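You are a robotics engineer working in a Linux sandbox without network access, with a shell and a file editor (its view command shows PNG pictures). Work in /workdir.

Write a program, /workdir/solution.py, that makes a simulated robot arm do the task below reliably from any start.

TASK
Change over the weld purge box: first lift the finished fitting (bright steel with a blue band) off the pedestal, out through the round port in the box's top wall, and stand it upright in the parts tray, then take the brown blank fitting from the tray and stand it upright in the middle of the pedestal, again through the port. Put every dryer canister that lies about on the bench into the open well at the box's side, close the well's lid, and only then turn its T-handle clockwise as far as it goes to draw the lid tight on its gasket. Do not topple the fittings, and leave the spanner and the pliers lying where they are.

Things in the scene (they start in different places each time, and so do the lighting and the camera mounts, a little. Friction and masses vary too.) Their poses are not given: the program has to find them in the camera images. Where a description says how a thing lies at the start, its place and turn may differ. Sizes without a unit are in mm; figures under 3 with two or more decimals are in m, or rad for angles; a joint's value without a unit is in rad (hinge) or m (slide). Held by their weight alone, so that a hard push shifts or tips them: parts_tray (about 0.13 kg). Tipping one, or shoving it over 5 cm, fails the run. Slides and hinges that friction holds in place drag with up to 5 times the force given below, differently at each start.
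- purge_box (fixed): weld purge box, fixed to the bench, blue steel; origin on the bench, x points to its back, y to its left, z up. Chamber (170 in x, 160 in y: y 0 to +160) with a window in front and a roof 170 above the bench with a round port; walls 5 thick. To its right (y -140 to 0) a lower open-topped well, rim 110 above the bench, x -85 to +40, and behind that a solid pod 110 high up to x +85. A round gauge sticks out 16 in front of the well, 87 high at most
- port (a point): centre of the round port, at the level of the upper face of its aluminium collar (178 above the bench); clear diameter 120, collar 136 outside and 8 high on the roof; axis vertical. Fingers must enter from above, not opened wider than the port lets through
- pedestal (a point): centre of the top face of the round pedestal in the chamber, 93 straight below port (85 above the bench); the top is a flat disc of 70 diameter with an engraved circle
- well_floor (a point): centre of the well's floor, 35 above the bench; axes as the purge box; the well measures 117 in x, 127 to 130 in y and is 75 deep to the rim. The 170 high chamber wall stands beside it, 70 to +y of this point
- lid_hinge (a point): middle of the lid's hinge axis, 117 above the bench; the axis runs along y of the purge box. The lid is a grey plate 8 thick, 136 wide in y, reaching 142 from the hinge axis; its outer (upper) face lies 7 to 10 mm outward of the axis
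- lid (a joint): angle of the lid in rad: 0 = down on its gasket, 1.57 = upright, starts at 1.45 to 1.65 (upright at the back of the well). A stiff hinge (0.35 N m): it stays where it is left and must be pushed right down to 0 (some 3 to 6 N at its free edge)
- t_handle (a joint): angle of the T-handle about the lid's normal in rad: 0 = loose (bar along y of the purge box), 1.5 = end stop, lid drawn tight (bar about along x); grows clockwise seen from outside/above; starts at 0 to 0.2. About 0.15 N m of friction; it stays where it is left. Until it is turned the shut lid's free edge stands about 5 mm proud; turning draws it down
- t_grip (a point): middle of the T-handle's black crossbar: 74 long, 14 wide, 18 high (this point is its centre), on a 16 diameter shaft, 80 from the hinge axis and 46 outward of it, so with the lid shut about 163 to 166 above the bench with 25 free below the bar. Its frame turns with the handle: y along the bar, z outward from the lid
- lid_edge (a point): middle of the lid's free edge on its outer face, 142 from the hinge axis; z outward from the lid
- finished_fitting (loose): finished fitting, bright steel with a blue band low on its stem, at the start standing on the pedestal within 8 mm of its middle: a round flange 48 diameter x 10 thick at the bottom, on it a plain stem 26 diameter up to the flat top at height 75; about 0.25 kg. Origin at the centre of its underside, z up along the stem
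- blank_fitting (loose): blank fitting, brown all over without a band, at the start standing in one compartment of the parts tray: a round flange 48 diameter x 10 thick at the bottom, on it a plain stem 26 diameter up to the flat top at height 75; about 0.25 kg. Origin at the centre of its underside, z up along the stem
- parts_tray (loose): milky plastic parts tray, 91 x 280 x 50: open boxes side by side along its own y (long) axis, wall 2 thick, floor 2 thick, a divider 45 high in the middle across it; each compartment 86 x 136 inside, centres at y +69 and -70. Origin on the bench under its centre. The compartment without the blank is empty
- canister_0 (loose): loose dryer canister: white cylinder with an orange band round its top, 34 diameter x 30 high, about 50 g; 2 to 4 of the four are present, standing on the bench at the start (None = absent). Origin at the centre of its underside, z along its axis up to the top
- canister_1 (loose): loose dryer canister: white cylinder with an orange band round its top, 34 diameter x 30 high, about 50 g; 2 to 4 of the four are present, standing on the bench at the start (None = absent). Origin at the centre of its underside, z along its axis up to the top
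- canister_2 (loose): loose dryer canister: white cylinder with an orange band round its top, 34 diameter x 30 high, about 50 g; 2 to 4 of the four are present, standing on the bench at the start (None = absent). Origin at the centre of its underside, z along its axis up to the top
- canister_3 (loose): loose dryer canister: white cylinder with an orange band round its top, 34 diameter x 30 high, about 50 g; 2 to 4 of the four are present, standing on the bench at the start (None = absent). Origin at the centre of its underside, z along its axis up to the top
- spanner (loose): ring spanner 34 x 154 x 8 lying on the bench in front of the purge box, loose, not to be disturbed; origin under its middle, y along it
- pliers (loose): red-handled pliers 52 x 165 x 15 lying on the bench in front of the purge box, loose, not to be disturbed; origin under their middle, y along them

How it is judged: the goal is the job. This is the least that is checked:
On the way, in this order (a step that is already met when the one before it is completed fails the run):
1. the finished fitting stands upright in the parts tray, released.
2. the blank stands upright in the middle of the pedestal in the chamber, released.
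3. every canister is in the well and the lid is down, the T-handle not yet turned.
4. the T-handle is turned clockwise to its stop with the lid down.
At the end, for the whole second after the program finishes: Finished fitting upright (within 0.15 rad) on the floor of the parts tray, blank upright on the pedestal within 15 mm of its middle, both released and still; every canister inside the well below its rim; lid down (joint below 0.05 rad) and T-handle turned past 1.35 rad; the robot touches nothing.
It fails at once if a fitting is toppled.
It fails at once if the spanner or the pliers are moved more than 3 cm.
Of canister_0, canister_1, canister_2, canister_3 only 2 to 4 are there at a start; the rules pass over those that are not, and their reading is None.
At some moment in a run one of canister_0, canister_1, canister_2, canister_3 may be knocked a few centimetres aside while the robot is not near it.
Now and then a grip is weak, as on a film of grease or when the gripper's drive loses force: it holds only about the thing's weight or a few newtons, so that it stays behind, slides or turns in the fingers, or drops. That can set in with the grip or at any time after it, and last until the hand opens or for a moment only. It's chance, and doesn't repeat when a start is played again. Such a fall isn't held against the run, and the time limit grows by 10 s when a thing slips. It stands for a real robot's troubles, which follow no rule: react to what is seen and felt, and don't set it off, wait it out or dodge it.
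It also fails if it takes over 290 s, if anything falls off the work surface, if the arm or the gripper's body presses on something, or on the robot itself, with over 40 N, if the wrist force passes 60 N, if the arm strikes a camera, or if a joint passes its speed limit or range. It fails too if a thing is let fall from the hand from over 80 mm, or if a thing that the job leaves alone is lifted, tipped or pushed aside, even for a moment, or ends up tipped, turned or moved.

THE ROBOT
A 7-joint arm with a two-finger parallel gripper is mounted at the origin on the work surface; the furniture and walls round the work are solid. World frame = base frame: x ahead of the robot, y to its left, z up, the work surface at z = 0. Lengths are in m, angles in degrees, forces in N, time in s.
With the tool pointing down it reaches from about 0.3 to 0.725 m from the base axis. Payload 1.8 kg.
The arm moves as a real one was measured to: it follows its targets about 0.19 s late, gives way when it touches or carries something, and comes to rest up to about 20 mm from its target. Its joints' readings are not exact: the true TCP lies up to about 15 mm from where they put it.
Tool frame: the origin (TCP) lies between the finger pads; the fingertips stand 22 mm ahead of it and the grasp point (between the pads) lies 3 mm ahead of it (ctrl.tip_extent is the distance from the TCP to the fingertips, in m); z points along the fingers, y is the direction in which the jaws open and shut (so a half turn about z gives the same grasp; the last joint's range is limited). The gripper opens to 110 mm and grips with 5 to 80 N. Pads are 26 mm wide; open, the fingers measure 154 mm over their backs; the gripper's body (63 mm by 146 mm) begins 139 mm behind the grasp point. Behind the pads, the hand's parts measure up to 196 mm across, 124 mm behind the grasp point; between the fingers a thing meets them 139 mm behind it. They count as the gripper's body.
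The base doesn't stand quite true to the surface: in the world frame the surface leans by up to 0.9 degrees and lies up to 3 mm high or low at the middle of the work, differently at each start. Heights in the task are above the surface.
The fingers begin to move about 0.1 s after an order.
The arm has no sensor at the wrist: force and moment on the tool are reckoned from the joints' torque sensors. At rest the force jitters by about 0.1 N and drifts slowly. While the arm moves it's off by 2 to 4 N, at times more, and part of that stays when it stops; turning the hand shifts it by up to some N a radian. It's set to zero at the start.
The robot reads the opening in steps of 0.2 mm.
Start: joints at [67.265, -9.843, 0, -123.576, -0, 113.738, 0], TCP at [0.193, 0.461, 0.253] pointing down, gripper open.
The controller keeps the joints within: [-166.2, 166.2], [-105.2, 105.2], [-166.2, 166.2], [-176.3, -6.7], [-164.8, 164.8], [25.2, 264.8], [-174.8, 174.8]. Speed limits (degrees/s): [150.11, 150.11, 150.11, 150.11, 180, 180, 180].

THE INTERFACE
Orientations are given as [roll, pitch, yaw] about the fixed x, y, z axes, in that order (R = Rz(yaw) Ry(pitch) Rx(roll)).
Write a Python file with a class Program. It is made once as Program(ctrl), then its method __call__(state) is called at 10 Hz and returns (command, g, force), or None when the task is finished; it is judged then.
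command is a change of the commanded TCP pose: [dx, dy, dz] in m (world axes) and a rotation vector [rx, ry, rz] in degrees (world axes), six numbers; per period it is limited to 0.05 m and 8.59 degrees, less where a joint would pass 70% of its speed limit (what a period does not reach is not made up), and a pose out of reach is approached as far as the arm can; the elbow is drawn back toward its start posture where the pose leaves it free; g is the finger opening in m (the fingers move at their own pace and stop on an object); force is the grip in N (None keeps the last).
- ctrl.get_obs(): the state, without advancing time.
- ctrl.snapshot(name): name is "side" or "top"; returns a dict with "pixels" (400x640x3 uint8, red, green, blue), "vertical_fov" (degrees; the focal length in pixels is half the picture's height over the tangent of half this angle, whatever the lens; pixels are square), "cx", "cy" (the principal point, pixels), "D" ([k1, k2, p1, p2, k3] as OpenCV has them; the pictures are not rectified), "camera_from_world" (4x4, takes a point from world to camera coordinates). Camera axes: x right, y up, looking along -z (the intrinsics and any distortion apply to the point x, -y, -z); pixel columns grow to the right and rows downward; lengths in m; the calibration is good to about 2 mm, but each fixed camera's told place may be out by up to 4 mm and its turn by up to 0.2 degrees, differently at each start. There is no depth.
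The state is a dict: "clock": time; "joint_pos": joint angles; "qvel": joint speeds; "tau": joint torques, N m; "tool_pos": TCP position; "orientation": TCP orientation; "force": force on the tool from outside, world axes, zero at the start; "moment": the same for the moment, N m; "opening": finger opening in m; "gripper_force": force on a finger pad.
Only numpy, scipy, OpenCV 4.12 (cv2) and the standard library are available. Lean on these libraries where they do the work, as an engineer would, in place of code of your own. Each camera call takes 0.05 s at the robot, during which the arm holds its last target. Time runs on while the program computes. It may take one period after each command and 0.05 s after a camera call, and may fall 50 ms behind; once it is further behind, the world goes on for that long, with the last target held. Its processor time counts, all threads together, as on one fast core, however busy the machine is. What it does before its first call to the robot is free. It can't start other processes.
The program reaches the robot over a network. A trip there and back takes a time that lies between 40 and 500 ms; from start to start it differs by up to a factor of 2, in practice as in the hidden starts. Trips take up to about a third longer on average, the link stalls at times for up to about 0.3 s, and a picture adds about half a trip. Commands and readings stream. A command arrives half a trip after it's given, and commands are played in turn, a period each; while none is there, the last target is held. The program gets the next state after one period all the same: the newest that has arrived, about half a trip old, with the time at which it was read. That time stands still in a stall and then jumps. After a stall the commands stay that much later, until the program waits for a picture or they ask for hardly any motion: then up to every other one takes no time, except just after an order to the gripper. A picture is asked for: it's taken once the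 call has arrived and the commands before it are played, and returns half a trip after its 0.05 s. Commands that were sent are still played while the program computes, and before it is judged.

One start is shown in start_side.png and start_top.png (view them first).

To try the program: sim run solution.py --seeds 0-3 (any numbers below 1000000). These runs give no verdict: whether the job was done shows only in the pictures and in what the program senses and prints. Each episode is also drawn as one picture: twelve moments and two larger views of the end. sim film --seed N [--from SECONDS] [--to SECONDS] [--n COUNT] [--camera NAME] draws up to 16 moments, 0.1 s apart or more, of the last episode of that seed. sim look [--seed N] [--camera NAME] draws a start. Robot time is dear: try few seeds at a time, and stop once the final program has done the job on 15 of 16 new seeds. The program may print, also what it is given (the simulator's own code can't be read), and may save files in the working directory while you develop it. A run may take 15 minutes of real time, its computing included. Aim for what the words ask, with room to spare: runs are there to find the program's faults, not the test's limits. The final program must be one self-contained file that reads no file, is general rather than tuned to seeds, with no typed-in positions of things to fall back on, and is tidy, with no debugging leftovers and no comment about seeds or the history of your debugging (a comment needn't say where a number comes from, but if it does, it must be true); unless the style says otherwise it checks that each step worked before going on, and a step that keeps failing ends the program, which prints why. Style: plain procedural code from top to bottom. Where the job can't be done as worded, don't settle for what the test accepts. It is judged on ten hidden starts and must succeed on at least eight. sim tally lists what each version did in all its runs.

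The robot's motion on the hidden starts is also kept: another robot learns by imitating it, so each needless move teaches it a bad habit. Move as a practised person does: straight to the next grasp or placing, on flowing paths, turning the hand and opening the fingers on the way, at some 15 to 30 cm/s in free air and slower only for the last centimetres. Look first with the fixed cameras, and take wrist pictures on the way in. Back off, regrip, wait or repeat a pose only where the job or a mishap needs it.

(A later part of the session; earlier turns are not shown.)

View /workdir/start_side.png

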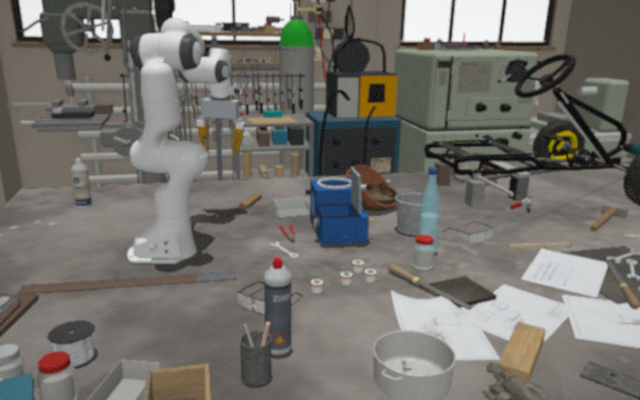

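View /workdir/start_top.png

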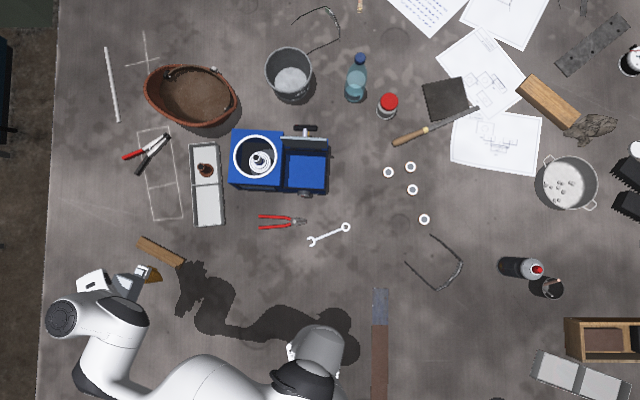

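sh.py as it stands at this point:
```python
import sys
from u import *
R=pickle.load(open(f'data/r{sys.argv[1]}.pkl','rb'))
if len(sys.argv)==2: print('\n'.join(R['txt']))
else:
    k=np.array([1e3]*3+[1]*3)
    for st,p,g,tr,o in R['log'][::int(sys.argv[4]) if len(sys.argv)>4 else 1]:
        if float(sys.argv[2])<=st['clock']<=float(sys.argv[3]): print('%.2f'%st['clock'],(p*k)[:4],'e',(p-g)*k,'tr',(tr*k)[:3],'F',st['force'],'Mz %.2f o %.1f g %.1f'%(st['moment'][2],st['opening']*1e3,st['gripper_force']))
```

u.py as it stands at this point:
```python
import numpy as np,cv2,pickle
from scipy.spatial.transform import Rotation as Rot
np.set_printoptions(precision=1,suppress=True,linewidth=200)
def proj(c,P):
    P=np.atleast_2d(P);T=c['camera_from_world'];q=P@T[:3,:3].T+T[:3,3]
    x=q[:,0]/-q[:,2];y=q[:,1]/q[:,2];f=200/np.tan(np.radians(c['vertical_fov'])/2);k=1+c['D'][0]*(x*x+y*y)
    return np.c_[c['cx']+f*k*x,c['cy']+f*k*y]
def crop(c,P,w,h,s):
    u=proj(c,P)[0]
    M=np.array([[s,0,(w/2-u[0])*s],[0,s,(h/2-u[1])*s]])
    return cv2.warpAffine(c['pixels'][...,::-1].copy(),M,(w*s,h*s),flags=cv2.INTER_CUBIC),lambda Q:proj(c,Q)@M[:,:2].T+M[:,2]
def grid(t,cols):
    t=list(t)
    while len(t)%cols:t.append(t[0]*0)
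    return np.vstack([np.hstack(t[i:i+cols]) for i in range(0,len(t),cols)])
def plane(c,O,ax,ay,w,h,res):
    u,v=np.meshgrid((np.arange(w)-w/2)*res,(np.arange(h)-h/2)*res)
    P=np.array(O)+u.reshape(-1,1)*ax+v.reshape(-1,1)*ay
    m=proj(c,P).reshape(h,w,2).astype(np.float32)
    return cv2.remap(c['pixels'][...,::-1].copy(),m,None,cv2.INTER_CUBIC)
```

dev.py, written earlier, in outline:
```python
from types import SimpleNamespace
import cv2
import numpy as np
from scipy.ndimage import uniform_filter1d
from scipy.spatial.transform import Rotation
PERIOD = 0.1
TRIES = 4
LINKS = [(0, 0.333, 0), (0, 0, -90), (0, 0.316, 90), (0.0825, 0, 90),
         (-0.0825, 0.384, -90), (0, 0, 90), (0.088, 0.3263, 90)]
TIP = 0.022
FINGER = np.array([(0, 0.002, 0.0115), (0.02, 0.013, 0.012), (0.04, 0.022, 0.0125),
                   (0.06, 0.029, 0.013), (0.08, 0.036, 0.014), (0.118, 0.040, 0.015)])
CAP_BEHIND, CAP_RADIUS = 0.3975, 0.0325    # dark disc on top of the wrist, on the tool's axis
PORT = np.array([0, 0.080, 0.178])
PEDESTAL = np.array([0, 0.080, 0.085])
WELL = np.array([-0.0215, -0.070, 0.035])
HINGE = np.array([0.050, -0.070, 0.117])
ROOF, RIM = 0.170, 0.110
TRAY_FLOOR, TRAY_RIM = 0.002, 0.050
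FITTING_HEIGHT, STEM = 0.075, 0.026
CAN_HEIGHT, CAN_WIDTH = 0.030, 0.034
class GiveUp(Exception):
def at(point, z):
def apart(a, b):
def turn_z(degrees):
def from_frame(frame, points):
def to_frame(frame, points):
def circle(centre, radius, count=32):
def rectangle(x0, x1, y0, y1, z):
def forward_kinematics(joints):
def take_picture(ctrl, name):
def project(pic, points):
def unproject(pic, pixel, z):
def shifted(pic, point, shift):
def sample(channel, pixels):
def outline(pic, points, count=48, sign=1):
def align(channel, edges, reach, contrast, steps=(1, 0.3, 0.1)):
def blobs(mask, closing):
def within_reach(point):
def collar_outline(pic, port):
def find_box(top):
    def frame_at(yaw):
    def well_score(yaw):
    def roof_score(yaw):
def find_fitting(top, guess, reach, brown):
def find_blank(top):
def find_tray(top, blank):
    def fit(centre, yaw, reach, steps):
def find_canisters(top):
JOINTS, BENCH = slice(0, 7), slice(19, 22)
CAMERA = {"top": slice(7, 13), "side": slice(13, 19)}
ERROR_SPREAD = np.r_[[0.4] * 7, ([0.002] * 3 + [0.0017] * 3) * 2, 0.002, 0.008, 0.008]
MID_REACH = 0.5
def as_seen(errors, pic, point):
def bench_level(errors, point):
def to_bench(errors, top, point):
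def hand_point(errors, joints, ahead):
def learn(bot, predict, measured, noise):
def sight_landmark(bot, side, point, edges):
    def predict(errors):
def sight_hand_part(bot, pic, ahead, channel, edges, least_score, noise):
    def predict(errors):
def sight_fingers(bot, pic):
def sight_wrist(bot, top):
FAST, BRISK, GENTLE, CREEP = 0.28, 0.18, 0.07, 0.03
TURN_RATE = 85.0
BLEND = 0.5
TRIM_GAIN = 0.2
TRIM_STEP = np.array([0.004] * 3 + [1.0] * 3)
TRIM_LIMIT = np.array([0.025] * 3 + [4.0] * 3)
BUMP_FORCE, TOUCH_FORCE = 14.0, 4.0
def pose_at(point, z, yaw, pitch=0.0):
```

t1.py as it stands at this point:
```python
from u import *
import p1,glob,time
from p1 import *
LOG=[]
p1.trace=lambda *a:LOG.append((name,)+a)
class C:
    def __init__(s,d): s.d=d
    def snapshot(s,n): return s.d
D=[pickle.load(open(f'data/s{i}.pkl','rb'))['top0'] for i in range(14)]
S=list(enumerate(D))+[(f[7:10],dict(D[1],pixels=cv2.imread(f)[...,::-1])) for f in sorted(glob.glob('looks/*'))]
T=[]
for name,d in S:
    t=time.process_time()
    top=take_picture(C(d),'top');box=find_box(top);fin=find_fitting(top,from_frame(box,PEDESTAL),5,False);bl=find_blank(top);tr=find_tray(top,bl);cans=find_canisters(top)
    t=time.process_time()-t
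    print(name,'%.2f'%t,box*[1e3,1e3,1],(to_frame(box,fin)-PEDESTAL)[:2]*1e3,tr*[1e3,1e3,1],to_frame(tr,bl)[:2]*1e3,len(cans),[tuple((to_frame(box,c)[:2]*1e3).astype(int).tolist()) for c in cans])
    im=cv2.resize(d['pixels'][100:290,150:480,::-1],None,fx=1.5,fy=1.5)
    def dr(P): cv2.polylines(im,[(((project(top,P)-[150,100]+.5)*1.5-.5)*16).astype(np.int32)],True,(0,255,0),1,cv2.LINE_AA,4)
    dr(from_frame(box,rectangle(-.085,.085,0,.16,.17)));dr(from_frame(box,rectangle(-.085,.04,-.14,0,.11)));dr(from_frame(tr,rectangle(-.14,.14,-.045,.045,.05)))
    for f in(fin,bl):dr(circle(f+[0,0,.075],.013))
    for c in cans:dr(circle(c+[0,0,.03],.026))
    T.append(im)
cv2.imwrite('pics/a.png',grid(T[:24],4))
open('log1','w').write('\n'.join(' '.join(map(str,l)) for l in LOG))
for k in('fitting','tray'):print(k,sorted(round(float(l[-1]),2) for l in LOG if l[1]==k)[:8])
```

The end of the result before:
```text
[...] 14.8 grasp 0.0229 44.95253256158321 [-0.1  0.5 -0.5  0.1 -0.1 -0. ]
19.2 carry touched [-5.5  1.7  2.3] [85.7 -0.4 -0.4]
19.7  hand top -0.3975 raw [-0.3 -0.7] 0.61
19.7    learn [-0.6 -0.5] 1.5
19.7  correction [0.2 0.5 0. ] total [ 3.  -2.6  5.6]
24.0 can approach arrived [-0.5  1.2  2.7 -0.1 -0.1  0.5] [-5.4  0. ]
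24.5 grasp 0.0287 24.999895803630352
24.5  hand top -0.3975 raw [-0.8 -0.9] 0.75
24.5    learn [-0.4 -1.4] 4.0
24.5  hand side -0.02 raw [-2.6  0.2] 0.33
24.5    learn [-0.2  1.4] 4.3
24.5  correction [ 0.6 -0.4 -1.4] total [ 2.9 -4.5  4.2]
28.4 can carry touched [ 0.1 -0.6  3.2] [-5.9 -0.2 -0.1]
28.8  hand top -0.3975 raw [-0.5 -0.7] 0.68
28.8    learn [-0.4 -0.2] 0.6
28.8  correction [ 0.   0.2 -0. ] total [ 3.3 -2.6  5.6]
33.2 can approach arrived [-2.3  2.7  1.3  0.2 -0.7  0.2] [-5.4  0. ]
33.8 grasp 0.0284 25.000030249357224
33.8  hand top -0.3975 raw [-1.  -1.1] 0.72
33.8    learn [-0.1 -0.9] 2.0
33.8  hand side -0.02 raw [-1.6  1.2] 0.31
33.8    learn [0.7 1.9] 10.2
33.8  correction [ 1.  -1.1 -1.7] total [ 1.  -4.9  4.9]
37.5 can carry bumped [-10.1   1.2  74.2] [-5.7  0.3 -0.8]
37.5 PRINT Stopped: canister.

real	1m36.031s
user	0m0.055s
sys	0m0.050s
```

```bash
cd /workdir; python3 sh.py 2 14 20; python3 sh.py 2 26 29; python3 sh.py 2 35 38
```

View /workdir/pics/film_16_2.png

```text
14.01 [552.8 391.4  41.6  85.1] e [ 3.7  2.9 -2.4  0.1 -0.1 -0.1] tr [-3.6  2.4  4.8] F [ 0.2 -0.8 -0.5] Mz -0.07 o 47.0 g 0.0
14.11 [552.4 391.1  41.   85.1] e [ 3.3  2.5 -3.   0.1 -0.1 -0.1] tr [-4.3  1.8  5.4] F [ 0.5 -0.5 -0.4] Mz -0.05 o 47.0 g 0.0
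14.21 [551.9 390.7  40.7  85.1] e [ 2.8  2.1 -3.3  0.1 -0.  -0. ] tr [-4.8  1.4  6.1] F [ 0.7 -0.5 -0.5] Mz -0.01 o 47.0 g 0.0
14.31 [551.2 390.2  40.9  85.1] e [ 2.1  1.7 -3.1  0.1 -0.  -0. ] tr [-5.2  1.1  6.7] F [ 0.7 -0.2 -0.5] Mz -0.02 o 47.0 g 0.0
14.41 [550.6 389.8  41.5  85.1] e [ 1.5  1.2 -2.5  0.1 -0.  -0. ] tr [-5.2  1.1  6.7] F [ 0.8 -0.3 -0.2] Mz -0.01 o 47.0 g 0.0
14.51 [550.1 389.4  42.3  85.1] e [ 1.   0.9 -1.7  0.1 -0.  -0. ] tr [-5.2  1.1  6.7] F [ 0.8 -0.3 -0.6] Mz -0.02 o 47.0 g 0.0
14.60 [549.6 389.1  43.1  85.1] e [ 0.5  0.6 -0.9  0.1 -0.  -0. ] tr [-5.2  1.1  6.7] F [ 0.9  0.1 -0.4] Mz 0.01 o 45.4 g 0.0
14.71 [549.3 389.1  43.7  85.1] e [ 0.2  0.5 -0.3  0.1 -0.1 -0. ] tr [-5.2  1.1  6.7] F [ 1.2  0.4 -2.2] Mz -0.01 o 22.9 g 44.9
14.81 [549.  389.   43.5  85.1] e [-0.1  0.5 -2.3  0.1 -0.1 -0. ] tr [-5.2  1.   6.8] F [ 1.   0.2 -1.1] Mz 0.01 o 22.9 g 45.0
14.91 [549.  389.   43.5  85.1] e [-0.1  0.5 -7.7  0.1 -0.1 -0. ] tr [-5.2  0.9  6.9] F [ 0.9  0.1 -0.9] Mz 0.04 o 22.9 g 45.0
15.01 [549.  389.   43.5  85.1] e [ -0.1   0.5 -16.7   0.1  -0.1  -0. ] tr [-5.2  0.8  7. ] F [ 1.1  0.2 -1.3] Mz 0.02 o 22.9 g 45.0
15.11 [549.  389.1  43.6  85.1] e [ -0.1   0.5 -29.2   0.1  -0.1  -0. ] tr [-5.2  0.7  7.1] F [ 0.8  0.1 -2.8] Mz 0.02 o 22.9 g 44.9
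15.21 [549.2 389.2  44.3  85.1] e [  0.1   0.7 -44.7   0.1  -0.1  -0.1] tr [-5.2  0.6  7.1] F [ 0.6  0.  -3.5] Mz 0.00 o 22.9 g 44.9
15.31 [550.5 390.1  47.9  85.1] e [  1.4   1.6 -59.1   0.1  -0.3  -0.3] tr [-5.5  0.3  7.1] F [ 1.   0.4 -4. ] Mz 0.05 o 22.9 g 44.9
15.41 [551.9 391.2  55.8  85.1] e [  2.8   2.7 -69.2   0.1  -0.6  -0.6] tr [-6.  -0.3  7.1] F [ 2.1  0.6 -2.9] Mz 0.05 o 22.9 g 44.9
15.51 [551.1 390.8  68.3  85.1] e [  2.    2.3 -74.7   0.1  -0.7  -0.7] tr [-6.4 -0.7  7.1] F [ 0.3  1.3 -2.2] Mz 0.07 o 22.9 g 44.9
15.61 [549.6 390.1  85.3  85.1] e [  0.5   1.5 -75.7   0.1  -0.7  -0.6] tr [-6.5 -1.   7.1] F [ 0.   0.9 -2.8] Mz 0.07 o 22.9 g 44.9
15.71 [548.4 389.6 105.3  85.1] e [ -0.7   1.  -73.7   0.1  -0.7  -0.5] tr [-6.4 -1.2  7.1] F [ 0.1 -0.6 -2.4] Mz -0.04 o 22.9 g 44.9
15.80 [547.5 389.2 124.1  85.1] e [ -1.6   0.7 -72.9   0.1  -0.7  -0.4] tr [-6.1 -1.4  7.1] F [-0.5  0.7 -2.8] Mz 0.05 o 22.9 g 44.9
15.91 [546.4 388.9 145.4  85.2] e [ -2.7   0.3 -69.6   0.2  -0.6  -0.3] tr [-5.5 -1.5  7.1] F [-0.3  1.5 -1.8] Mz 0.10 o 22.9 g 44.9
16.01 [545.7 388.7 163.9  85.2] e [ -3.4   0.2 -69.1   0.2  -0.5  -0.1] tr [-4.9 -1.5  7.1] F [-0.5 -0.1 -0.7] Mz -0.02 o 22.9 g 44.9
16.11 [545.2 388.6 181.6  85.2] e [ -4.7   3.8 -66.9   0.2  -0.4   0. ] tr [-4.1 -1.5  7.1] F [-0.9  0.5 -1.4] Mz 0.02 o 22.9 g 44.9
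16.21 [545.2 388.7 199.2  85.2] e [ -6.7  13.  -61.4   0.2  -0.3   0.2] tr [-3.3 -1.5  7.1] F [ 1.2 -0.1 -2. ] Mz 0.02 o 22.9 g 44.9
16.31 [545.5 388.8 216.7  85.2] e [ -9.4  27.7 -52.2   0.2  -0.2   0.3] tr [-2.6 -1.6  7.1] F [ 0.9  0.3 -2.4] Mz 0.01 o 22.9 g 44.9
16.41 [546.5 387.9 233.6  85.1] e [-12.8  46.8 -40.2   0.1  -0.2   0.3] tr [-2.1 -1.6  7.1] F [ 0.4  0.6 -2.9] Mz -0.01 o 22.9 g 44.9
16.51 [548.5 383.9 248.2  84.8] e [-16.2  68.3 -26.8  -0.2  -0.3   0.3] tr [-1.9 -1.6  7.1] F [ 1.   1.  -2.2] Mz 0.01 o 22.9 g 44.9
16.61 [552.2 374.9 259.4  84.6] e [-18.3  86.7 -15.6  -0.4  -0.3   0.3] tr [-1.9 -1.6  7.1] F [-0.7  2.4 -1.3] Mz 0.07 o 22.9 g 44.9
16.71 [558.3 359.3 267.1  84.5] e [-18.1  98.5  -7.9  -0.5  -0.2   0.2] tr [-1.9 -1.6  7.1] F [-0.5  1.1 -2.4] Mz 0.00 o 22.9 g 44.9
16.79 [566.  341.8 271.9  84.5] e [-16.3 108.4  -3.1  -0.5  -0.2   0.1] tr [-1.9 -1.6  7.1] F [-0.3  0.3 -2.3] Mz -0.08 o 22.9 g 44.9
16.79 [566.  341.8 271.9  84.5] e [-22.1 135.6  -3.   -0.5  -0.2   0.1] tr [-1.9 -1.6  7.1] F [-0.3  0.3 -2.3] Mz -0.08 o 22.9 g 44.9
17.01 [584.  280.9 275.1  84.4] e [-9.  98.1  2.9 -0.6  0.4  0.2] tr [-2.3 -1.6  7.1] F [ 1.7 -1.5 -3.7] Mz 0.04 o 22.9 g 44.9
17.11 [587.3 258.8 275.1  84.2] e [-9.6 93.8  9.1 -0.8  0.7  0.5] tr [-2.3 -1.6  7. ] F [ 0.7 -0.8 -2.5] Mz 0.01 o 22.9 g 44.9
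17.21 [588.2 242.6 274.9  84.4] e [-11.4  90.   18.8  -0.6   0.8   0.7] tr [-2.3 -1.6  7. ] F [-0.7  1.7 -3.3] Mz 0.04 o 22.9 g 44.9
17.31 [589.9 222.8 274.7  84.7] e [-11.1  77.1  32.   -0.3   1.    1. ] tr [-2.3 -1.6  7. ] F [-0.5  1.7 -2.7] Mz 0.02 o 22.9 g 44.9
17.41 [593.3 198.  273.9  84.9] e [-8.1 53.9 48.2 -0.1  1.1  1.2] tr [-2.3 -1.6  7. ] F [-0.3  0.6 -2.7] Mz -0.00 o 22.9 g 44.9
17.51 [597.9 173.4 270.8  84.9] e [-3.4 29.3 62.8 -0.1  1.1  1.1] tr [-2.3 -1.6  7. ] F [ 1.2 -1.1 -2.6] Mz 0.00 o 22.9 g 44.9
17.61 [601.9 154.2 263.9  84.9] e [ 0.6 10.1 71.7 -0.1  0.9  1. ] tr [-2.4 -1.6  7. ] F [ 0.9 -2.1 -1.3] Mz -0.03 o 22.9 g 44.9
17.71 [604.4 142.6 252.7  84.9] e [ 3.  -1.5 74.1 -0.1  0.7  0.9] tr [-3.  -1.3  7. ] F [ 1.  -2.  -1.1] Mz -0.01 o 22.9 g 44.9
17.81 [605.3 138.4 237.3  85. ] e [ 4.  -5.8 70.1  0.   0.5  0.7] tr [-3.8 -0.5  7. ] F [-0.1 -0.7 -1.3] Mz 0.01 o 22.9 g 44.9
17.90 [604.6 138.3 221.   85.1] e [ 3.2 -5.9 62.9  0.1  0.3  0.6] tr [-4.5  0.3  7. ] F [ 0.1  0.1 -2.2] Mz -0.01 o 22.4 g 26.7
18.01 [602.3 139.  201.9  85.1] e [ 0.9 -5.2 50.8  0.1  0.1  0.5] tr [-4.6  1.1  7. ] F [ 0.8 -0.3 -2.5] Mz -0.01 o 21.3 g 45.0
18.11 [599.7 139.4 186.3  85.2] e [-1.7 -4.7 41.2  0.2 -0.   0.4] tr [-4.3  1.9  7. ] F [ 0.3  0.1 -1.7] Mz 0.01 o 21.3 g 45.0
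18.21 [597.2 140.  173.6  85.2] e [-4.1 -4.1 33.6  0.2 -0.1  0.2] tr [-3.5  2.7  7. ] F [ 0.8  0.5 -1.1] Mz 0.05 o 21.3 g 45.0
18.31 [595.1 140.8 163.6  85.3] e [-6.2 -3.3 27.9  0.3 -0.2  0.1] tr [-2.7  3.4  7. ] F [ 0.3  1.1 -1.3] Mz 0.09 o 21.3 g 45.0
18.40 [593.6 141.6 156.6  85.4] e [-7.7 -2.6 24.5  0.4 -0.3 -0.1] tr [-1.9  3.9  7. ] F [ 0.   1.1 -1.3] Mz 0.08 o 21.3 g 45.0
18.51 [592.7 142.4 150.3  85.5] e [-8.6 -1.7 21.2  0.5 -0.3 -0.2] tr [-1.1  4.2  7. ] F [-0.1  0.9 -1.5] Mz 0.08 o 21.3 g 45.0
18.61 [592.6 143.1 145.4  85.6] e [-8.7 -1.  19.4  0.6 -0.4 -0.3] tr [-0.3  4.4  7. ] F [-0.3  1.  -1.8] Mz 0.08 o 21.3 g 45.0
18.71 [593.  143.9 141.1  85.6] e [-8.3 -0.3 18.   0.6 -0.4 -0.3] tr [0.5 4.5 7. ] F [ 0.1  0.5 -1.5] Mz 0.05 o 21.3 g 45.0
18.81 [593.6 144.5 137.2  85.7] e [-7.7  0.4 17.1  0.7 -0.4 -0.4] tr [1.3 4.4 7. ] F [ 0.1  0.9 -1.7] Mz 0.07 o 21.3 g 45.0
18.91 [594.3 145.  133.7  85.7] e [-7.   0.9 16.6  0.7 -0.4 -0.3] tr [2.1 4.2 7. ] F [ 0.2  1.2 -1.8] Mz 0.10 o 21.3 g 45.0
18.97 [594.7 145.2 131.8  85.7] e [-6.7  1.1 17.7  0.7 -0.4 -0.3] tr [2.9 4.  7. ] F [ 0.1  1.6 -1.8] Mz 0.11 o 21.3 g 45.0
18.97 [594.7 145.2 131.8  85.7] e [-6.7  1.1 20.3  0.7 -0.4 -0.3] tr [3.7 3.8 6.5] F [ 0.1  1.6 -1.8] Mz 0.11 o 21.3 g 45.0
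19.21 [595.8 145.8 129.3  85.7] e [-5.5  1.7  0.   0.7 -0.4 -0.4] tr [3.7 3.8 6.5] F [-1.1  1.3  2.6] Mz 0.09 o 21.3 g 45.0
19.31 [596.1 145.9 129.2  85.7] e [-5.3  1.7 -0.1  0.7 -0.5 -0.4] tr [3.7 3.8 6.5] F [-1.2  1.2  4.2] Mz 0.10 o 21.3 g 45.0
19.41 [596.4 145.9 129.1  85.7] e [-4.9  1.7 -0.2  0.7 -0.5 -0.4] tr [3.7 3.8 6.5] F [-1.5  1.   5.8] Mz 0.08 o 21.3 g 45.0
19.51 [596.8 145.9 129.2  85.7] e [-4.5  1.8 -0.1  0.7 -0.6 -0.5] tr [3.7 3.8 6.5] F [-0.7  1.3  2.3] Mz 0.10 o 24.4 g 3.6
19.61 [597.2 145.9 129.5  85.7] e [-4.1  1.8  0.2  0.7 -0.6 -0.5] tr [3.7 3.8 6.5] F [-0.6  1.2 -0.2] Mz 0.08 o 43.6 g 0.0
19.71 [599.9 147.1 131.9  85.7] e [-1.6  2.5  0.8  0.7 -0.8 -0.7] tr [4.  3.3 6. ] F [-0.4  0.8 -0.1] Mz 0.08 o 46.5 g 0.0
26.07 [ 575.2 -260.6  120.6   -4.4] e [  29.  -119.5  -46.6    1.    -0.7    0.3] tr [-0.1 -4.   2.2] F [-1.  -3.2 -0.7] Mz -0.05 o 28.7 g 25.0
26.18 [ 570.9 -233.6  134.1   -4.5] e [  20.  -119.1  -35.7    0.9   -0.4    0.5] tr [-0.9 -4.   2.2] F [-2.4 -3.5  0.1] Mz -0.14 o 28.7 g 25.0
26.27 [ 566.9 -208.4  145.3   -4.6] e [   9.3 -121.   -24.7    0.8   -0.1    0.6] tr [-1.7 -4.   2.2] F [-2.9 -2.7 -1.4] Mz -0.15 o 28.7 g 25.0
26.38 [ 563.4 -179.   156.3   -4.8] e [  -1.  -117.9  -13.3    0.6    0.2    0.7] tr [-2.5 -4.   2.2] F [-3.3 -3.1 -0.5] Mz -0.20 o 28.7 g 25.0
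26.48 [ 562.1 -152.   163.4   -4.9] e [  -7.7 -112.4   -3.7    0.5    0.3    0.7] tr [-3.3 -4.   2.2] F [-2.2 -2.7 -0.9] Mz -0.12 o 28.7 g 25.0
26.57 [ 563.1 -127.1  167.1   -5.1] e [ -10.8 -103.4    4.9    0.3    0.4    0.7] tr [-3.3 -4.   2.2] F [-2.9 -4.7 -1. ] Mz -0.12 o 28.7 g 25.0
26.68 [566.6 -97.1 168.1  -5.3] e [ -9.9 -84.   13.2   0.1   0.5   0.5] tr [-3.3 -4.   2.2] F [-2.7 -3.6 -0. ] Mz -0.17 o 28.7 g 25.0
26.77 [570.1 -69.6 167.4  -5.4] e [ -7.8 -61.7  22.2   0.    0.6   0.4] tr [-3.3 -4.   2.2] F [-2.2 -2.2 -0.3] Mz -0.18 o 28.7 g 25.0
26.88 [571.9 -45.  166.5  -5.4] e [ -6.1 -37.7  33.1  -0.    0.7   0.2] tr [-3.3 -4.   2.2] F [-2.4 -2.   0.7] Mz -0.14 o 28.7 g 25.0
26.98 [572.3 -25.9 164.5  -5.5] e [ -5.7 -18.5  43.1  -0.1   0.9  -0. ] tr [-3.3 -4.   2.2] F [-2.7 -1.   0.2] Mz -0.19 o 28.7 g 25.0
27.07 [571.3 -13.5 160.1  -5.5] e [-6.6 -6.1 50.7 -0.1  1.3 -0.2] tr [-3.3 -4.   2.2] F [-2.5 -1.4 -0.2] Mz -0.15 o 28.7 g 25.0
27.18 [571.3  -7.5 152.5  -5.6] e [-6.6 -0.2 55.1 -0.2  1.5 -0.4] tr [-2.8 -4.   2.2] F [-2.  -1.2  0.1] Mz -0.12 o 28.7 g 25.0
27.27 [572.   -6.3 141.7  -5.7] e [-6.   1.1 56.2 -0.3  1.4 -0.5] tr [-2.  -4.2  2.2] F [-2.5 -1.9  0.1] Mz -0.19 o 28.7 g 25.0
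27.37 [572.3  -6.7 129.9  -5.7] e [-5.7  0.7 55.  -0.3  1.4 -0.5] tr [-1.2 -4.4  2.2] F [-3.2 -1.1 -0.5] Mz -0.23 o 28.7 g 25.0
27.48 [572.3  -7.1 115.6  -5.8] e [-5.6  0.3 49.4 -0.4  1.3 -0.5] tr [-0.4 -4.4  2.2] F [-2.4 -3.2 -0.3] Mz -0.16 o 28.7 g 25.0
27.57 [572.4  -7.5 102.8  -5.8] e [-5.6 -0.2 43.6 -0.4  1.1 -0.4] tr [ 0.4 -4.4  2.2] F [-1.8 -2.7 -0.5] Mz -0.11 o 28.7 g 25.0
27.68 [572.8  -8.1  90.8  -5.8] e [-5.2 -0.8 36.8 -0.4  1.  -0.3] tr [ 1.2 -4.2  2.2] F [-1.4 -1.9  0. ] Mz -0.09 o 28.7 g 25.0
27.77 [573.3  -8.5  79.8  -5.9] e [-4.7 -1.2 29.2 -0.5  0.8 -0.3] tr [ 2.  -4.   2.2] F [-1.6 -1.5 -0. ] Mz -0.09 o 28.7 g 25.0
27.88 [573.9  -8.6  70.2  -5.9] e [-4.1 -1.3 22.6 -0.5  0.6 -0.2] tr [ 2.8 -3.8  2.2] F [-2.2 -2.1  0.1] Mz -0.14 o 28.7 g 25.0
27.98 [574.6  -8.6  62.3  -5.9] e [-3.4 -1.2 17.7 -0.5  0.4 -0.1] tr [ 3.5 -3.5  2.2] F [-1.7 -1.3 -0.3] Mz -0.11 o 28.7 g 25.0
28.07 [575.5  -8.4  56.4  -5.9] e [-2.5 -1.1 14.8 -0.5  0.2 -0.1] tr [ 4.  -3.3  2.2] F [-1.2 -1.  -1. ] Mz -0.08 o 28.7 g 25.0
28.18 [576.3  -8.3  52.3  -5.9] e [-1.7 -0.9 13.7 -0.5  0.1 -0.1] tr [ 4.3 -3.1  2.2] F [-1.2 -1.2 -0.7] Mz -0.09 o 28.7 g 25.0
28.27 [577.2  -8.   49.5  -5.9] e [-0.7 -0.7 13.8 -0.5 -0.1 -0.1] tr [ 4.5 -3.   2.2] F [-1.7 -1.7 -0.2] Mz -0.11 o 28.7 g 25.0
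28.36 [578.1  -7.9  48.2  -5.9] e [ 0.1 -0.6  0.  -0.5 -0.2 -0.1] tr [ 4.5 -3.   2.2] F [-2.4 -1.5  4. ] Mz -0.09 o 28.7 g 25.0
28.48 [579.4  -8.   48.2  -5.8] e [ 1.4 -0.6  0.1 -0.4 -0.5 -0.1] tr [ 4.5 -3.   2.2] F [-1.9 -1.7  3.6] Mz -0.05 o 28.7 g 25.0
28.57 [580.2  -7.9  48.2  -5.8] e [ 2.2 -0.6  0.  -0.4 -0.6 -0.1] tr [ 4.5 -3.   2.2] F [-2.2 -2.1  4.8] Mz -0.06 o 28.7 g 25.0
28.68 [580.7  -7.9  48.1  -5.8] e [ 2.7 -0.6 -0.  -0.4 -0.7 -0.2] tr [ 4.5 -3.   2.2] F [-1.2 -1.9  0.3] Mz -0.05 o 36.0 g 0.0
28.77 [580.6  -7.6  48.   -5.7] e [ 2.6 -0.4 -2.  -0.3 -0.7 -0.3] tr [ 4.  -2.9  2.2] F [-1.2 -1.9  0.3] Mz -0.06 o 41.2 g 0.0
35.06 [ 484.7 -470.6   32.2   -4.6] e [ -3.5 -65.1 -69.9   0.8  -0.8  -0.2] tr [ 0.8 -3.   1.7] F [-3.  -3.1 -2. ] Mz -0.17 o 28.4 g 25.0
35.16 [ 486.1 -467.6   47.9   -4.9] e [ -7.5 -88.3 -61.9   0.5  -0.8  -0.1] tr [ 0.3 -2.5  1.7] F [-3.1 -3.  -1.8] Mz -0.20 o 28.4 g 25.0
35.26 [ 489.  -460.5   65.    -5.1] e [ -10.1 -107.6  -52.4    0.3   -0.7    0.1] tr [ 0.2 -2.5  1.7] F [-1.  -2.4 -0.5] Mz -0.02 o 28.4 g 25.0
35.36 [ 494.2 -448.9   80.9   -5.4] e [ -10.3 -122.4  -44.1    0.    -0.7    0.2] tr [ 0.1 -2.5  1.7] F [-1.7 -3.9 -1. ] Mz -0.06 o 28.4 g 25.0
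35.46 [ 500.5 -430.1   93.1   -5.6] e [  -9.4 -130.   -39.5   -0.2   -0.7    0.3] tr [-0.2 -2.5  1.7] F [-3.  -3.3 -0.5] Mz -0.17 o 28.4 g 25.0
35.56 [ 507.6 -404.6  101.8   -5.7] e [  -7.7 -130.9  -38.5   -0.3   -0.5    0.5] tr [-0.8 -2.5  1.7] F [-2.3 -3.1 -1.4] Mz -0.13 o 28.4 g 25.0
35.66 [ 514.7 -375.4  108.7   -5.6] e [  -6.1 -128.   -39.3   -0.2   -0.2    0.6] tr [-1.6 -2.5  1.7] F [-0.6 -2.  -1. ] Mz 0.00 o 28.4 g 25.0
35.76 [ 521.  -345.6  115.4   -5.6] e [  -5.  -124.7  -39.9   -0.2    0.1    0.8] tr [-2.4 -2.5  1.7] F [-0.8 -1.1 -1.5] Mz -0.05 o 28.4 g 25.0
35.86 [ 526.3 -316.7  122.7   -5.5] e [  -3.8 -122.6  -38.5   -0.1    0.3    0.8] tr [-3.2 -2.5  1.7] F [-0.8 -1.9 -0.9] Mz -0.05 o 28.4 g 25.0
35.95 [ 530.4 -291.2  129.9   -5.5] e [  -2.7 -124.1  -35.8   -0.1    0.5    0.9] tr [-4.  -2.5  1.7] F [-1.1 -2.7 -1.6] Mz -0.04 o 28.4 g 25.0
36.06 [ 534.9 -261.6  138.6   -5.4] e [  -0.2 -121.9  -30.    -0.     0.6    0.8] tr [-4.8 -2.5  1.7] F [-2.5 -1.7 -1. ] Mz -0.17 o 28.4 g 25.0
36.16 [ 538.8 -234.3  146.5   -5.4] e [   2.9 -122.3  -23.4    0.     0.7    0.8] tr [-5.6 -2.5  1.7] F [-3.4 -0.9 -1.1] Mz -0.24 o 28.4 g 25.0
36.26 [ 542.3 -206.7  153.5   -5.3] e [   6.5 -122.7  -16.5    0.1    0.7    0.7] tr [-6.4 -2.5  1.7] F [-2.4 -2.1 -0.3] Mz -0.14 o 28.4 g 25.0
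36.36 [ 544.9 -178.7  159.    -5.3] e [   9.4 -121.6  -10.5    0.1    0.6    0.6] tr [-7.2 -2.5  1.7] F [-3.3 -2.1 -0.3] Mz -0.25 o 28.4 g 25.0
36.46 [ 546.4 -150.3  162.8   -5.3] e [  11.  -114.9   -4.     0.1    0.6    0.5] tr [-8.  -2.5  1.7] F [-2.9 -2.5  0.8] Mz -0.22 o 28.4 g 25.0
36.56 [ 546.1 -121.5  164.9   -5.3] e [  10.8 -102.3    3.1    0.1    0.7    0.4] tr [-8.8 -2.5  1.9] F [-2.3 -2.6 -1.1] Mz -0.14 o 28.4 g 25.0
36.66 [544.1 -92.7 165.6  -5.3] e [  8.9 -84.1  11.3   0.1   0.8   0.2] tr [-9.6 -2.5  2.1] F [-1.8 -2.5 -0.5] Mz -0.11 o 28.4 g 25.0
36.76 [540.9 -64.7 165.5  -5.3] e [  5.7 -60.9  21.1   0.1   1.1   0.1] tr [-10.4  -2.5   2.1] F [-1.4 -0.9 -0.8] Mz -0.10 o 28.4 g 25.0
36.86 [536.7 -39.5 164.3  -5.3] e [  1.6 -36.2  31.7   0.1   1.4  -0.1] tr [-10.6  -2.5   2.1] F [-1.1 -0.6 -0.5] Mz -0.08 o 28.4 g 25.0
36.96 [532.  -19.9 161.4  -5.3] e [ -3.1 -16.6  40.8   0.1   1.7  -0.3] tr [-10.   -2.5   2.1] F [-1.8 -0.8  0.4] Mz -0.11 o 28.4 g 25.0
37.06 [529.2  -7.2 156.1  -5.3] e [-5.9 -3.9 47.5  0.1  1.7 -0.4] tr [-9.2 -2.5  2.1] F [-2.  -0.2  0.5] Mz -0.12 o 28.4 g 25.0
37.16 [527.2  -1.  148.2  -5.4] e [-7.9  2.3 51.6 -0.   1.5 -0.6] tr [-8.4 -2.9  2.1] F [-1.1 -0.4 -0.3] Mz -0.07 o 28.4 g 25.0
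37.26 [524.9   0.1 138.9  -5.5] e [-10.2   3.4  54.2  -0.1   1.2  -0.7] tr [-7.6 -3.6  2.1] F [-0.8  0.5 -0.2] Mz -0.06 o 28.4 g 25.0
37.36 [523.2  -0.9 128.5  -5.6] e [-12.    2.4  54.3  -0.2   0.9  -0.8] tr [-6.8 -4.1  2.1] F [-1.8 -0.1  0.5] Mz -0.11 o 28.4 g 25.0
```

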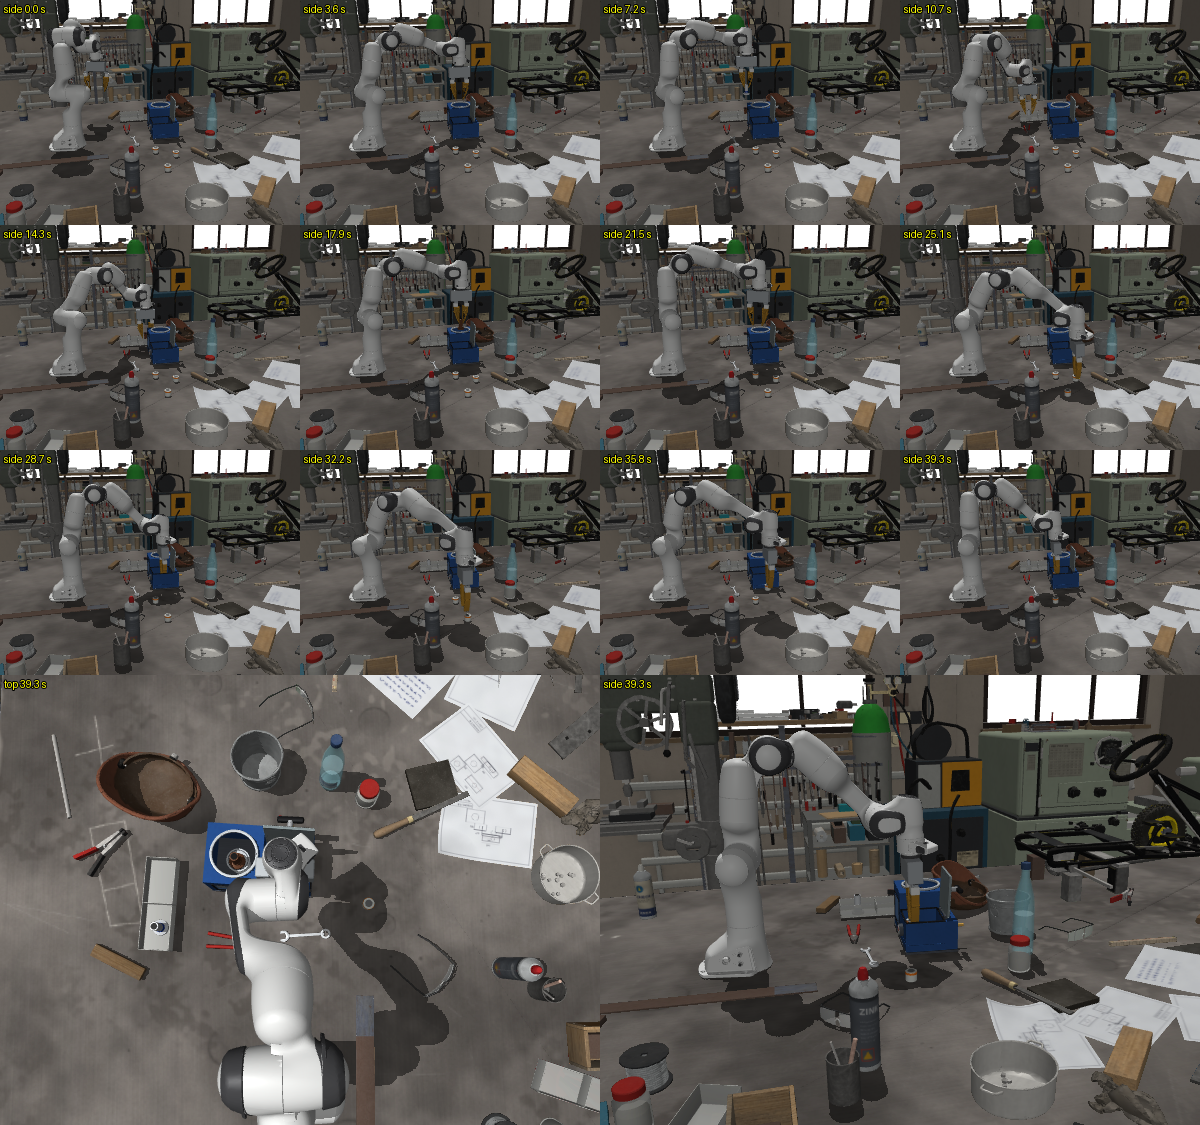

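```bash
cd /workdir; cat > idn.py <<'E'
from u import *
import sys
from scipy.optimize import least_squares
import dev
from dev import LINKS,turn_z,attitude
np.set_printoptions(precision=3)
def jac(q):
    p,A=np.zeros(3),np.eye(3);P=[];Z=[]
    for (a,d,al),t in zip(LINKS,q):
        c,s=np.cos(np.radians(al)),np.sin(np.radians(al));p=p+a*A[:,0];A=A@np.array([[1,0,0],[0,c,-s],[0,s,c]])@turn_z(t);p=p+d*A[:,2];P.append(p);Z.append(A[:,2])
    return np.c_[np.cross(Z,p+.022*A[:,2]-np.array(P)),Z].T
sets=[]
log,_=pickle.load(open('data/ex1_509.pkl','rb'))
log=log[:245]
sets.append([(st,st['tool_pos']+Rot.from_euler('xyz',st['orientation'],degrees=True).apply([0,0,.022]),Rot.from_euler('xyz',st['orientation'],degrees=True),p+Rot.from_quat(q).apply([0,0,.022]),Rot.from_quat(q)) for st,p,q,g in log])
for s in sys.argv[1:]:
    R=pickle.load(open(f'data/r{s}.pkl','rb'));sets.append([(st,p[:3],attitude(p),(g+tr)[:3],attitude(g+tr)) for st,p,g,tr,o in R['log']])
E=[];J=[];S=[];V=[];VC=[];AC=[];TAU=[]
for L in sets:
    s=np.zeros(7)
    for i in range(4,len(L)-1):
        st=L[i][0];s=np.clip(s+(st['joint_pos']-L[i-1][0]['joint_pos'])/.15,-1,1)
        dts=np.diff([L[k][0]['clock'] for k in range(max(0,i-8),i+2)])
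        if np.abs(dts-.1).max()>.02 or np.linalg.norm(st['force'])>6 or np.linalg.norm(L[i][1]-L[i-1][1])<.002: continue
        E.append(np.r_[L[i-2][3]-L[i][1],(L[i-2][4]*L[i][2].inv()).as_rotvec()]);J.append(jac(st['joint_pos']));S.append(s);V.append(np.radians(L[i+1][0]['joint_pos']-L[i-1][0]['joint_pos'])/.2)
        VC.append(np.r_[L[i-1][3]-L[i-3][3],(L[i-1][4]*L[i-3][4].inv()).as_rotvec()]/.2);TAU.append(st['tau'])
        AC.append(np.radians(L[i+1][0]['joint_pos']+L[i-1][0]['joint_pos']-2*st['joint_pos'])/.01)
E,J,S,V,VC,AC,TAU=map(np.array,(E,J,S,V,VC,AC,TAU));W=np.array([1,1,1,.2,.2,.05])*1e3
u=VC[:,:3]/np.linalg.norm(VC[:,:3]+1e-9,axis=1)[:,None]
def fin(r):
    r=r.copy();r[:,:3]-=.8*u*(r[:,:3]*u).sum(1)[:,None];return (r*W).ravel()
def m1(x): return fin(E-x[21]*VC-np.einsum('nij,nj->ni',J,np.radians(x[:7])*S+x[7:14]*V+x[14:21]*AC)-np.r_[x[22:25],0,0,0])
r=least_squares(m1,np.zeros(25),loss='soft_l1');print(len(E),r.cost,r.fun.reshape(-1,6).std(0),r.x[:21].reshape(3,7),r.x[21:],sep='\n')
def m2(x):
    K=np.diag([40,30,50,25,35,25,10.])+np.einsum('nki,k,nkj->nij',J,np.repeat([750*x[25],15*x[26]],3),J)
    D=np.einsum('nki,k,nkj,nj->ni',J,np.repeat([37*x[27],2*x[28]],3),J,V)
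    return fin(E-x[21]*VC-np.einsum('nij,nj->ni',J,np.linalg.solve(K,(x[:7]*S+x[7:14]*V+D+x[14:21]*AC)[...,None])[...,0])-np.r_[x[22:25],0,0,0])
r=least_squares(m2,np.r_[np.zeros(25),1,1,1,1],loss='soft_l1');print(r.cost,r.fun.reshape(-1,6).std(0),r.x[:21].reshape(3,7),r.x[21:],sep='\n')
E
python3 idn.py 2
```

```text
247
1987.5510915623831
[3.539 2.868 2.506 2.006 2.373 0.539]
[[ 0.012  0.08  -0.002  0.091  0.829  0.538  1.212]
 [ 0.097  0.156  0.092  0.163  0.147  0.171  0.095]
 [ 0.007  0.011 -0.     0.008  0.001  0.005 -0.003]]
[ 0.078 -0.    -0.001  0.005]
1664.0172348881335
[2.764 2.768 1.911 1.688 1.898 0.648]
[[-0.206  0.181  0.007  0.173  0.697  0.476  0.234]
 [ 7.255  5.457  6.176  5.996  3.186  3.301  0.931]
 [ 0.482  0.342 -0.179  0.202  0.109 -0.01  -0.049]]
[ 0.099  0.    -0.001  0.005  0.084 -0.016  0.004 -0.086]
```

```bash
cd /workdir; sed '/^E=\[\]/,$d' idn.py > idn2.py; cat >> idn2.py <<'E'
from dev import forward_kinematics as fk
D=[]
for L in sets:
    Q=[]
    for i in range(len(L)):
        q=L[min(i+3,len(L)-1)][0]['joint_pos'].copy()
        for _ in range(3):
            p,A=fk(q);off=(lambda st:st['tool_pos']+Rot.from_euler('xyz',st['orientation'],degrees=True).apply([0,0,.022]))(L[i][0])-L[i][1]
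            Wt=np.array([1,1,1,1,4,4,6.])
            q+=np.degrees(Wt*(np.linalg.pinv(jac(q)*Wt)@np.r_[L[i][3]+off-p-.022*A[:,2],(L[i][4]*Rot.from_matrix(A).inv()).as_rotvec()]))
        Q.append(q)
    t=np.array([l[0]['clock'] for l in L]);tc=t.copy()
    for i in range(1,len(t)):tc[i]=max(t[i],tc[i-1]+.1)
    for i in range(len(t)-1):
        if tc[i+1]-tc[i]>.15: tc[i]=tc[i+1]-.1
    D.append((t,tc,np.array(Q),np.array([l[0]['joint_pos'] for l in L])))
im=np.full((1400,2000,3),255,np.uint8)
t,tc,Q,M=D[1]
for j in range(7):
    c=np.interp(t-.33,tc,Q[:,j]);v=np.gradient(c)*10;y=100+200*j
    for k in(-1,0,1):cv2.line(im,(0,y+50*k),(2000,y+50*k),(200,200,200))
    for d,col in(((c-M[:,j])*50,(0,0,255)),(v*2,(255,0,0))):cv2.polylines(im,[np.c_[t*53,y-d].astype(np.int32)],False,col)
cv2.imwrite('pics/a.png',im)
def simj(x,t,tc,q,m0):
    dl,T,w,f,o=x;tt=np.arange(0,t[-1]+.02,.02);c=np.interp(tt-dl,tc,q)-o;p=m0;v=0;out=[]
    for ci in c.tolist():
        v+=.02*(ci-p)/w; v=(max(v-.02*f/w,0) if v>0 else min(v+.02*f/w,0))/(1+.02*T/w); p+=.02*v; out.append(p)
    return np.interp(t,tt,out)
for j in range(7):
  for d in D:
    t,tc,Q,M=d
    r=least_squares(lambda x:simj(x,t,tc,Q[:,j],M[0,j])-M[:,j],[.15,.15,.01,.3,0],bounds=([0,0,1e-4,0,-2],[1,1,1,4,2]),loss='soft_l1',f_scale=.2)
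    print(j+1,r.x,r.fun.std().round(3))
E
python3 idn2.py 2
```

View /workdir/pics/a.png

```text
1 [0.331 0.043 0.005 0.    0.029] 0.32
1 [0.317 0.067 0.002 0.055 0.067] 0.417
2 [ 0.303  0.202  0.003  0.213 -0.611] 0.722
2 [ 0.268  0.2    0.01   0.888 -0.589] 0.922
3 [ 0.193  0.196  0.     0.    -0.146] 0.412
3 [ 0.228  0.167  0.     0.    -0.056] 0.462
4 [0.217 0.312 0.022 0.65  0.439] 0.579
4 [0.325 0.135 0.    1.202 0.385] 0.975
5 [ 0.187  0.371  0.     0.648 -0.056] 0.264
5 [ 0.033  0.446  0.     1.223 -0.134] 0.348
6 [ 0.283  0.111  0.002  0.969 -0.536] 0.353
6 [ 0.219  0.178  0.018  1.18  -0.433] 0.719
7 [ 0.165  0.218  0.012  1.658 -0.636] 0.643
7 [0.272 0.116 0.    1.851 0.186] 0.857
```

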